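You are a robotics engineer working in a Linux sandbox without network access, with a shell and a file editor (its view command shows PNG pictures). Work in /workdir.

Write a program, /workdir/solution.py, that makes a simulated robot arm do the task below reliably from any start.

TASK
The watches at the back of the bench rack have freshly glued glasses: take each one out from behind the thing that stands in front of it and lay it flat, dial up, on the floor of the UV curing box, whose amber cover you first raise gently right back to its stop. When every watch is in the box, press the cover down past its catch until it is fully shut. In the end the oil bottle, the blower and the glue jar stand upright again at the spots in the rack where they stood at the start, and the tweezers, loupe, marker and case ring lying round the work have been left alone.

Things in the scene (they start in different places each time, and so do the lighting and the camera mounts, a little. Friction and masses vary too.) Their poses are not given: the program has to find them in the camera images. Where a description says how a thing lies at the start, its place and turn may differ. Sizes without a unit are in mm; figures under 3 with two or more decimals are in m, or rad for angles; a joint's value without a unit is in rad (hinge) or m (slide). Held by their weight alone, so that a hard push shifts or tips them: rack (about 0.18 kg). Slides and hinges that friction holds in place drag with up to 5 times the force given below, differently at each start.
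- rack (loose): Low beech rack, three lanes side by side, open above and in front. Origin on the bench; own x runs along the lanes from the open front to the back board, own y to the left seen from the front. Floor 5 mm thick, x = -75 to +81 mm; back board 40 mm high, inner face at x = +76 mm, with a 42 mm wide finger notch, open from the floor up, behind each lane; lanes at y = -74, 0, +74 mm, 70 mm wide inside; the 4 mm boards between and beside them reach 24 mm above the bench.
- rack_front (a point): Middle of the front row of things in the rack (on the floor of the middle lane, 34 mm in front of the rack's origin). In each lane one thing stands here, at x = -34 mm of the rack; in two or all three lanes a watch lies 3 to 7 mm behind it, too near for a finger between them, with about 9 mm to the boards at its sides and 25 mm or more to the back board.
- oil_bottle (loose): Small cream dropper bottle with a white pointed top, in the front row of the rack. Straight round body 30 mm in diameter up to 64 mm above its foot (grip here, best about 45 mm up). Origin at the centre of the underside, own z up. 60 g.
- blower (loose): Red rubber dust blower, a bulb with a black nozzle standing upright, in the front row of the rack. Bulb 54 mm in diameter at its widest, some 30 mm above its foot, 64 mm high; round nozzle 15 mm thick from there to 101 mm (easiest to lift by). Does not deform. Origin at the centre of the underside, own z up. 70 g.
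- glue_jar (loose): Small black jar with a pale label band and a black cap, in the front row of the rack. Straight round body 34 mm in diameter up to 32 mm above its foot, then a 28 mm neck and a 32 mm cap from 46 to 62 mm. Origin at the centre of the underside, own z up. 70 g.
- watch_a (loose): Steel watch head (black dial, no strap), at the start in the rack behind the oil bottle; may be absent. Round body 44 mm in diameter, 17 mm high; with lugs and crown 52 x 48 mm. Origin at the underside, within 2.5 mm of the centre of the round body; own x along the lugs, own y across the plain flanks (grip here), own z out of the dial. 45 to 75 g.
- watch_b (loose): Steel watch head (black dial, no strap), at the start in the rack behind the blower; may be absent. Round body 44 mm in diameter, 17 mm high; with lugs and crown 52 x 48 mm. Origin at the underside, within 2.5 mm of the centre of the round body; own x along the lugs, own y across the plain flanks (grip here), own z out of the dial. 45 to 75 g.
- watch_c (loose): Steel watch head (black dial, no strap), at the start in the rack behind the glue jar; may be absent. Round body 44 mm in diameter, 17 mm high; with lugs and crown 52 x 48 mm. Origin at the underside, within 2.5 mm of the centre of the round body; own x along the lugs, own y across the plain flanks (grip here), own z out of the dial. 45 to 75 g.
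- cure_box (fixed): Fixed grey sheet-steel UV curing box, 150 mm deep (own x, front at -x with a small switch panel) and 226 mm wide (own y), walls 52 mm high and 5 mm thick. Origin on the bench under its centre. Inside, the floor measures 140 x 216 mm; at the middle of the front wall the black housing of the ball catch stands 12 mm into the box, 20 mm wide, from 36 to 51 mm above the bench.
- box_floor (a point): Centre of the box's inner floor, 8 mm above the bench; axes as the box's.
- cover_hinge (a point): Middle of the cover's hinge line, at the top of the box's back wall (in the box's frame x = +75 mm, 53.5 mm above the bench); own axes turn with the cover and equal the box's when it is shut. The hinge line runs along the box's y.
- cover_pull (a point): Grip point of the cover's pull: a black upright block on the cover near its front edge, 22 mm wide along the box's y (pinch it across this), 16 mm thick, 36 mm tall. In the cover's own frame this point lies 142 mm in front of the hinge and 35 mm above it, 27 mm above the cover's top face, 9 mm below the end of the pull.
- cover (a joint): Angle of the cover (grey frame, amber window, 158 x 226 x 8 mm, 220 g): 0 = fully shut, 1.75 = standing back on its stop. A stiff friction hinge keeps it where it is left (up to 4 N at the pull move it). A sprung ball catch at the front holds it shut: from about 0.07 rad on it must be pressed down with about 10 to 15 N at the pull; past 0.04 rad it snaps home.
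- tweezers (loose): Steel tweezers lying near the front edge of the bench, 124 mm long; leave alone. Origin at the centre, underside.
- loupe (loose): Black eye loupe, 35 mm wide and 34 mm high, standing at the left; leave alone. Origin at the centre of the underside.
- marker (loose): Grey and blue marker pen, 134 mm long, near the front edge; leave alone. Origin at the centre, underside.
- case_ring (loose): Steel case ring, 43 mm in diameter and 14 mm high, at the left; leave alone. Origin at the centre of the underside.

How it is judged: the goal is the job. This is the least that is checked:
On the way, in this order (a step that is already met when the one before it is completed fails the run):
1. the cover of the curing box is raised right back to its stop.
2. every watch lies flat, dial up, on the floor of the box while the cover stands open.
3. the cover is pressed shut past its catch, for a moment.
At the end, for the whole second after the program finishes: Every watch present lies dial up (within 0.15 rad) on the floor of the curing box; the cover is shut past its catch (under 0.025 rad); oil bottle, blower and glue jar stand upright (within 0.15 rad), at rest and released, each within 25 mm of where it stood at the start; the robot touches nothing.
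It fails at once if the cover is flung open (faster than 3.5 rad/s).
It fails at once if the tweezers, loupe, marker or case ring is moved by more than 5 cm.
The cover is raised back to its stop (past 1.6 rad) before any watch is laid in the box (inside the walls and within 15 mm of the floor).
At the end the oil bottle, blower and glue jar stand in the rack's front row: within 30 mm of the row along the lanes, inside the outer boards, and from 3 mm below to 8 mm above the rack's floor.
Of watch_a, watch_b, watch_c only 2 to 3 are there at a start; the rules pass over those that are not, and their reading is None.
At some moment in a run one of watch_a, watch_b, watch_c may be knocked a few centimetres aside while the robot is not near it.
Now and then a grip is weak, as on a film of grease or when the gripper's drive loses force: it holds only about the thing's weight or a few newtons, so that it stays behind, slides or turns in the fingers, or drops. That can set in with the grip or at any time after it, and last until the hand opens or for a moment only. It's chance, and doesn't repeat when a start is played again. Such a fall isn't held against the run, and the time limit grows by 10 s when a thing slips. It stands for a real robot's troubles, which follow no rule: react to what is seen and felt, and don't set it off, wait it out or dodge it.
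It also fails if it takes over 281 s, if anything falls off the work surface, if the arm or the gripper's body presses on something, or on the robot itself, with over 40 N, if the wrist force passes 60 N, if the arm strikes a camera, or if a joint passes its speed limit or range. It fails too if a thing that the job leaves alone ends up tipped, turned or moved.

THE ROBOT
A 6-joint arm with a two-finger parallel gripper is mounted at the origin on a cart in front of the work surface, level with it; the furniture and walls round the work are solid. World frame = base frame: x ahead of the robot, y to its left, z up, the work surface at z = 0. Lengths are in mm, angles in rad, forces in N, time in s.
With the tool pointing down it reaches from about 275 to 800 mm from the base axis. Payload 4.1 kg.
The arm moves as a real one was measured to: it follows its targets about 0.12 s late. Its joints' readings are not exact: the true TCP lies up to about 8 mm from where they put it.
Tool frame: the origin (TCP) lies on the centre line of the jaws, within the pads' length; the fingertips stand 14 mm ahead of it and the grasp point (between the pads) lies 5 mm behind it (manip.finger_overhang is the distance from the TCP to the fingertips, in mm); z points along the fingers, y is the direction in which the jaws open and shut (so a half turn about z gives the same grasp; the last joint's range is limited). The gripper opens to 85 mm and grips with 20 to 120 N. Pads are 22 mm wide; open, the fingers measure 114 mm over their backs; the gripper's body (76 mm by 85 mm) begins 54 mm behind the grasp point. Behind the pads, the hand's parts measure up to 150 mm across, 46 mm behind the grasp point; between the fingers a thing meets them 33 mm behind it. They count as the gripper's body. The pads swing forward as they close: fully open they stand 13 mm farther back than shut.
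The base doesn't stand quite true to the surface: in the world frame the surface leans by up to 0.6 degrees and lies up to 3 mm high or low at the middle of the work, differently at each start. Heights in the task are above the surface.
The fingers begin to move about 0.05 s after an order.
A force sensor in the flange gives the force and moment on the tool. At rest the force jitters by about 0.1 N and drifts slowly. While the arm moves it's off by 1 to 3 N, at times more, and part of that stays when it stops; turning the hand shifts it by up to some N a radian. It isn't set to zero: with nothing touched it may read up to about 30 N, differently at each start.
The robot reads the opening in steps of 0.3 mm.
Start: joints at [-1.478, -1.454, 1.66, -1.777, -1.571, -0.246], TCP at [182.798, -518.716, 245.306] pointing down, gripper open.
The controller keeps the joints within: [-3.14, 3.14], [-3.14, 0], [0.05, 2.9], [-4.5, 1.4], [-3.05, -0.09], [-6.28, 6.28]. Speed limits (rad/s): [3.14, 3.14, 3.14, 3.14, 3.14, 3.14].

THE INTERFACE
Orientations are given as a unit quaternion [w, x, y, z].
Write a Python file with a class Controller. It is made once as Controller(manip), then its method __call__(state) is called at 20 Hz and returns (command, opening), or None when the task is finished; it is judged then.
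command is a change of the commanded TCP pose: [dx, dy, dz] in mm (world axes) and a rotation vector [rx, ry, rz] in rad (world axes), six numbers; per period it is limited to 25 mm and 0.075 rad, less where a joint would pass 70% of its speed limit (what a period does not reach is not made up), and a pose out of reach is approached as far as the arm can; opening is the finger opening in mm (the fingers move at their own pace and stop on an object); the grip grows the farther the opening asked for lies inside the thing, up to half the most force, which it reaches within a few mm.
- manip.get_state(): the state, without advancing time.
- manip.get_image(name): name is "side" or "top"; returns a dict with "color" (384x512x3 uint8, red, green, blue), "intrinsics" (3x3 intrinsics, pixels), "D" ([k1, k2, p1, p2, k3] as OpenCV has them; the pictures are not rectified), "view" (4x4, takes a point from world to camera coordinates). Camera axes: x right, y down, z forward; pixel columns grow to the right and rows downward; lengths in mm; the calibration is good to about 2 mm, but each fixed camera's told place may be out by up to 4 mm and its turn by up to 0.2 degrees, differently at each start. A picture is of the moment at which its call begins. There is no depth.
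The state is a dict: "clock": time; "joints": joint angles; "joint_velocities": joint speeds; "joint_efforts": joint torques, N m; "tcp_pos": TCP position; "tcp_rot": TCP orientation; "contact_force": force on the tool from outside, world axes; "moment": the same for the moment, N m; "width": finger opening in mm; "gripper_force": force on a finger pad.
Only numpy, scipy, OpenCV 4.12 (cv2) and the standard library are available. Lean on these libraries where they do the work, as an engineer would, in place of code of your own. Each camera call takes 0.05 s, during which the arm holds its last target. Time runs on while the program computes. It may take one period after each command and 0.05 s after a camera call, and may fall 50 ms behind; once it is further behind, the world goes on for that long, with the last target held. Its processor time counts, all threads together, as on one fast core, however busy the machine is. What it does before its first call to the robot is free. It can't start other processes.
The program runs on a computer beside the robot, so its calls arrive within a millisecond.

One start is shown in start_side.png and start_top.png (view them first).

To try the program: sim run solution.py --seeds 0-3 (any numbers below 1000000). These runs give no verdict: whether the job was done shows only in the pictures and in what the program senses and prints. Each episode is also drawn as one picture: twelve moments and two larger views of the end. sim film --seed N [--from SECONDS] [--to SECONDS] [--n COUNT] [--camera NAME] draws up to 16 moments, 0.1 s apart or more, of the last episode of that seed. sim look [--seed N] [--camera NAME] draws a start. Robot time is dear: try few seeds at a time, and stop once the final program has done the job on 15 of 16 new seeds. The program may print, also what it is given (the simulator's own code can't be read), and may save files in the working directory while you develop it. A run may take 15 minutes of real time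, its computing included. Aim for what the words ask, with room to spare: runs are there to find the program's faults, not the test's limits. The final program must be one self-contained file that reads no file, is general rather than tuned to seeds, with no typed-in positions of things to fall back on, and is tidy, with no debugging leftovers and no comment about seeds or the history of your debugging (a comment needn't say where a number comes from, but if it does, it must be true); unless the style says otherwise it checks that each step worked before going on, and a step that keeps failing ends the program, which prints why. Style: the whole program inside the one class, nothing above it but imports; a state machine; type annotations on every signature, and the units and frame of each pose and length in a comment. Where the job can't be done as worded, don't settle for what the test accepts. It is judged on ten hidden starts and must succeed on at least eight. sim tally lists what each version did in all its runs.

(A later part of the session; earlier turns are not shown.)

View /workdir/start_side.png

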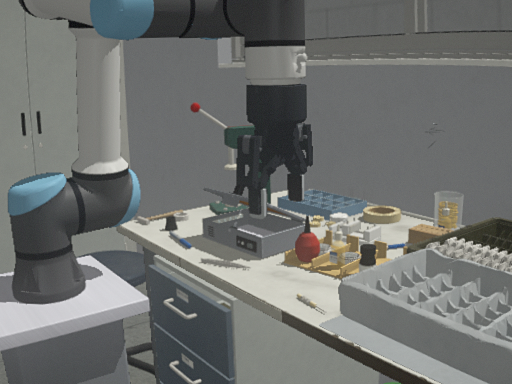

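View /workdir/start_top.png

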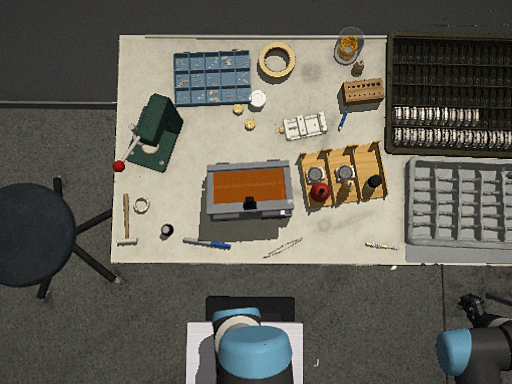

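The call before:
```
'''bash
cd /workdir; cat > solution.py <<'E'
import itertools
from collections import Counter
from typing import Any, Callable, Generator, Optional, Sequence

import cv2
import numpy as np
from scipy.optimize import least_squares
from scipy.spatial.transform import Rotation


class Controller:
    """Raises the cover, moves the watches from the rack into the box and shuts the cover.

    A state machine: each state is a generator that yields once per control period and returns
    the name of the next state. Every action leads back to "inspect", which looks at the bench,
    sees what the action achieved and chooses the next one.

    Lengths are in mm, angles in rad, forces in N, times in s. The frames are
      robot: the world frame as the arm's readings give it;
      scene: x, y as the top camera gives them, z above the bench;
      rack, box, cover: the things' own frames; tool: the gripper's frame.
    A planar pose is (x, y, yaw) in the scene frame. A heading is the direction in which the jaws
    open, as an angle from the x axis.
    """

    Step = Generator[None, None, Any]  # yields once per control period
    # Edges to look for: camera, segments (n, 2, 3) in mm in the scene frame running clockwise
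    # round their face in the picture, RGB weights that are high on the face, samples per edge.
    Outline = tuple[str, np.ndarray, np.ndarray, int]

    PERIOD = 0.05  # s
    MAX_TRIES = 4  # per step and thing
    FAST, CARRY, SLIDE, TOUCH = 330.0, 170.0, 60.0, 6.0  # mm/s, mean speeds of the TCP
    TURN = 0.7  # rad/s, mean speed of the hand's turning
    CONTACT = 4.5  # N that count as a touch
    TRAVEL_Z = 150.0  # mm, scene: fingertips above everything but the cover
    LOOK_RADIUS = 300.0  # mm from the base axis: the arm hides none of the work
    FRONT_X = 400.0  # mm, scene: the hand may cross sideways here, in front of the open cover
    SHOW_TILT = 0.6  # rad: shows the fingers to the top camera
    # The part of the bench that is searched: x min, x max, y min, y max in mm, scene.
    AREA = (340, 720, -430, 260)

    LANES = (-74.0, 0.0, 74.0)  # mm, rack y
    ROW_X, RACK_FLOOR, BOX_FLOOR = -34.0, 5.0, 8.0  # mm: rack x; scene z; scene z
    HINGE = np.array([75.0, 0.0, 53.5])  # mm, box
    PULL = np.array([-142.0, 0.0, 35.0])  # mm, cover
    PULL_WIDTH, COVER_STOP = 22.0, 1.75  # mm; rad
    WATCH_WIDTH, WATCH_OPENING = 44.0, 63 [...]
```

View /workdir/z.png

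```text
0 True [ 519.35 -239.54   -0.11] 0.553 0.56 [-1.68  1.23] [569.58  24.75   0.09] [-37.98  74.36] [-36.99 -73.73] [-35.18  -1.9 ] W [ 7.8 80.9  0.1] [10.4 -0.7  0.1] [ 18.7 -74.7   0. ] 0.39
   0.0 s  park: glue jar
    [array([-106.,   74.]), array([-106.,  -74.]), array([-106.,   -2.])] 0.1 10.2 [  3. -66.] 2 130.0 [445.1   13.43] 0.02 0.03
1 True [ 479.66 -253.32    0.01] 0.319 0.315 [4.06 0.82] [523.81  40.59   0.27] [-34.54  -1.92] [-32.35  72.49] [-36.89 -73.19] W [  9.2 -67.6   0.1] [21.9 73.2  0.2] 0.37
   0.0 s  park: glue jar
    [array([-106.,   -2.]), array([-106.,   72.]), array([-106.,  -73.])] 0.06 10.3 [ 3. -0.] 2 90.0 [403.5    6.67] 0.01 0.03
2 True [ 569.75 -198.15   -0.08] 0.492 0.495 [-2.2  -0.15] [531.89  63.14   0.  ] [-35. -73.] [-34.  73.] [-35.01  -2.  ] W [  8.8 -68.2  -0.1] [12.1 -1.2  0. ] [20.5 75.8  0.1] 0.35
   0.0 s  park: glue jar
    [array([-106.,  -73.]), array([-106.,   73.]), array([-106.,   -2.])] 0.04 9.2 [  3. -66.] 2 73.0 [406.89  62.58] 0.02 0.03
3 True [ 550.26 -226.76   -0.  ] 0.383 0.38 [-0.85  2.02] [520.87  45.01  -0.03] [-31.97 -74.94] [-35.    -0.03] [-35.    73.97] W [ 11.5 -73.7   0. ] [20.2 -2.4  0.1] [ 9.6 78.3  0.1] 0.38
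   0.0 s  park: glue jar
    [array([-106.,  -75.]), array([-106.,   -0.]), array([-106.,   74.])] 0.07 11.4 [  3. -66.] 2 73.0 [395.93  48.99] 0.02 0.03
4 True [ 540.3  -224.28   -0.  ] 0.613 0.615 [ 1.98 -0.55] [527.05  38.11   0.1 ] [-31.81  75.79] [-31.91 -73.2 ] [-32.21  -2.19] W [10.2 82.3 -0.1] [ 23.1 -69.8   0. ] 0.36
   0.0 s  park: blower
    [array([-106.,   76.]), array([-106.,  -73.]), array([-106.,   -2.])] 0.01 3.0 [3. 0.] 1 73.0 [402.67  25.68] 0.01 0.02
5 True [506.67 115.6   -0.06] 0.613 0.61 [-0.87 -1.21] [ 555.53 -162.79    0.26] [-34.45   2.19] [-36.38 -71.29] [-32.   77.6] W [ 19.5 -71.7  -0. ] [ 7.   5.1 -0.1] 0.34
   0.0 s  park: blower
    [array([-106.,    2.]), array([-106.,  -71.]), array([-106.,   78.])] -0.23 5.7 [ 3. -0.] 2 130.0 [ 434.81 -195.2 ] 0.01 0.03
6 True [584.63   6.96   0.06] 0.219 0.37 [-2.15 -1.91] [ 523.25 -268.77   -0.08] [-35.91 -75.16] [-32.25  77.15] [-37.39   4.74] W [  4.6 -73.1  -0.1] [23.6 77.9  0.1] [ 8.3  5.5 -0.1] 0.33
   0.0 s  park: glue jar
    [array([-106.,  -75.]), array([-106.,   77.]), array([-106.,    5.])] -0.07 10.0 [ 3. 66.] 2 73.0 [ 398.25 -263.75] 0.02 0.03
7 True [ 517.6  -288.45   -0.06] 0.413 0.41 [-2.36  0.73] [510.63  14.17   0.16] [-36.96 -73.51] [-36.14  73.34] [-34.82   1.15] W [19.4 72.7 -0.1] [13.3 -1.3 -0.2] [  5.4 -67.9   0. ] 0.34
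   0.0 s  park: glue jar
    [array([-106.,  -74.]), array([-106.,   73.]), array([-106.,    1.])] -0.23 10.2 [  3. -66.] 1 130.0 [387.28  -6.08] 0.01 0.03
8 True [558.81  96.49  -0.05] 0.742 0.73 [1.87 0.95] [ 510.28 -290.21    0.18] [-35.44  77.3 ] [-34.63   2.14] [-37.13 -74.46] W [  6.6 -75.1  -0. ] [ 6.2 76.3 -0.1] 0.38
   0.0 s  park: glue jar
    [array([-106.,   77.]), array([-106.,    2.]), array([-106.,  -74.])] -0.01 12.1 [ 3. -0.] 1 90.0 [ 385.47 -302.3 ] 0.01 0.03
9 True [594.31  91.25  -0.09] 0.462 0.485 [-3.8   1.25] [ 549.45 -218.05    0.08] [-31.7   77.83] [-32.69 -70.09] [-34.84   2.07] W [11.7 79.4 -0.2] [ 21.3 -68.8   0.1] [10.5 -0.8  0.2] 0.36
   0.0 s  park: blower
    [array([-106.,   60.]), array([-106.,  -70.]), array([-106.,   50.])] 0.06 3.0 [ 3. 66.] 1 73.0 [ 431.01 -307.47] 0.02 0.03
10 True [573.36  70.04   0.  ] 0.3 0.295 [ 0.88 -1.  ] [ 550.6  -219.31    0.27] [-34.18   3.16] [-35.75  71.37] [-38.74 -68.56] W [ 7.1  5.6 -0.1] [  8.1 -74.4  -0.1] [18.5 74.   0.2] 0.35
   0.0 s  park: glue jar
    [array([-146.,  -45.]), array([-114.,   77.]), array([-122.,  -69.])] -0.11 12.2 [ 3. 66.] 1 90.0 [ 433.94 -323.67] 0.02 0.03
11 True [ 482.49 -253.05   -0.04] 0.651 0.65 [-1.34 -1.17] [556.08   2.43  -0.2 ] [-31.64 -75.56] [-32.62  -1.76] [-33.42  76.16] W [  9.8 -73.9  -0. ] [21.  -3.3 -0. ] [11.1 75.3 -0.1] 0.37
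   0.0 s  park: glue jar
    [array([-106.,  -76.]), array([-106.,   -2.]), array([-106.,   76.])] -0.08 10.6 [  3. -66.] 2 130.0 [433.59  27.32] 0.01 0.03
12 True [ 497.02 -291.5     0.  ] 0.477 0.47 [-1.55 -0.09] [506.39 -21.53   0.03] [-36.    74.07] [-33.03  -1.03] [-32.87 -70.04] W [ 8.1 74.3  0.1] [ 14.1 -74.   -0.2] [23.7  2.7 -0.1] 0.36
   0.0 s  park: glue jar
    [array([-106.,   74.]), array([-106.,   -1.]), array([-106.,  -70.])] -0.15 9.3 [  3. -66.] 2 73.0 [381.46 -25.71] 0.02 0.03
13 True [ 559.38 -230.87    0.06] 0.597 0.595 [-0.88  0.66] [551.78  49.51   0.2 ] [-33.6   75.96] [-36.74   1.58] [-33.2  -70.08] W [ 7.  78.7 -0.1] [17.2  3.1 -0. ] 0.35
   0.0 s  park: blower
    [array([-106.,   76.]), array([-106.,    2.]), array([-106.,  -70.])] -0.12 6.5 [ 3. -0.] 1 90.0 [429.28  24.66] 0.01 0.03
14 True [551.82  68.23  -0.09] 0.624 0.63 [0.91 1.41] [ 582.77 -222.35    0.01] [-31.98 -72.02] [-33.95   4.  ] [-33.98  76.  ] W [23.3  6.1  0. ] [ 10.4 -69.8  -0.2] [14.1 76.2 -0.1] 0.34
   0.0 s  park: glue jar
    [array([-106.,  -72.]), array([-106.,    4.]), array([-106.,   76.])] -0.1 8.7 [ 3. 66.] 2 73.0 [ 457.78 -223.76] 0.01 0.03
15 True [575.15  55.73   0.06] 0.438 0.45 [0.12 2.09] [ 548.01 -220.65   -0.17] [-31.51  71.39] [-31.86 -74.64] [-38.46   2.27] W [ 22.7 -71.5  -0.1] [ 7.9  1.  -0.1] 0.37
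   0.0 s  park: glue jar
    [array([-106.,   71.]), array([-106.,  -75.]), array([-106.,    2.])] -0.07 10.1 [ 3. -0.] 2 90.0 [ 424.88 -199.11] 0.01 0.03
[4.65 0.31]
[6.29 1.65]
```

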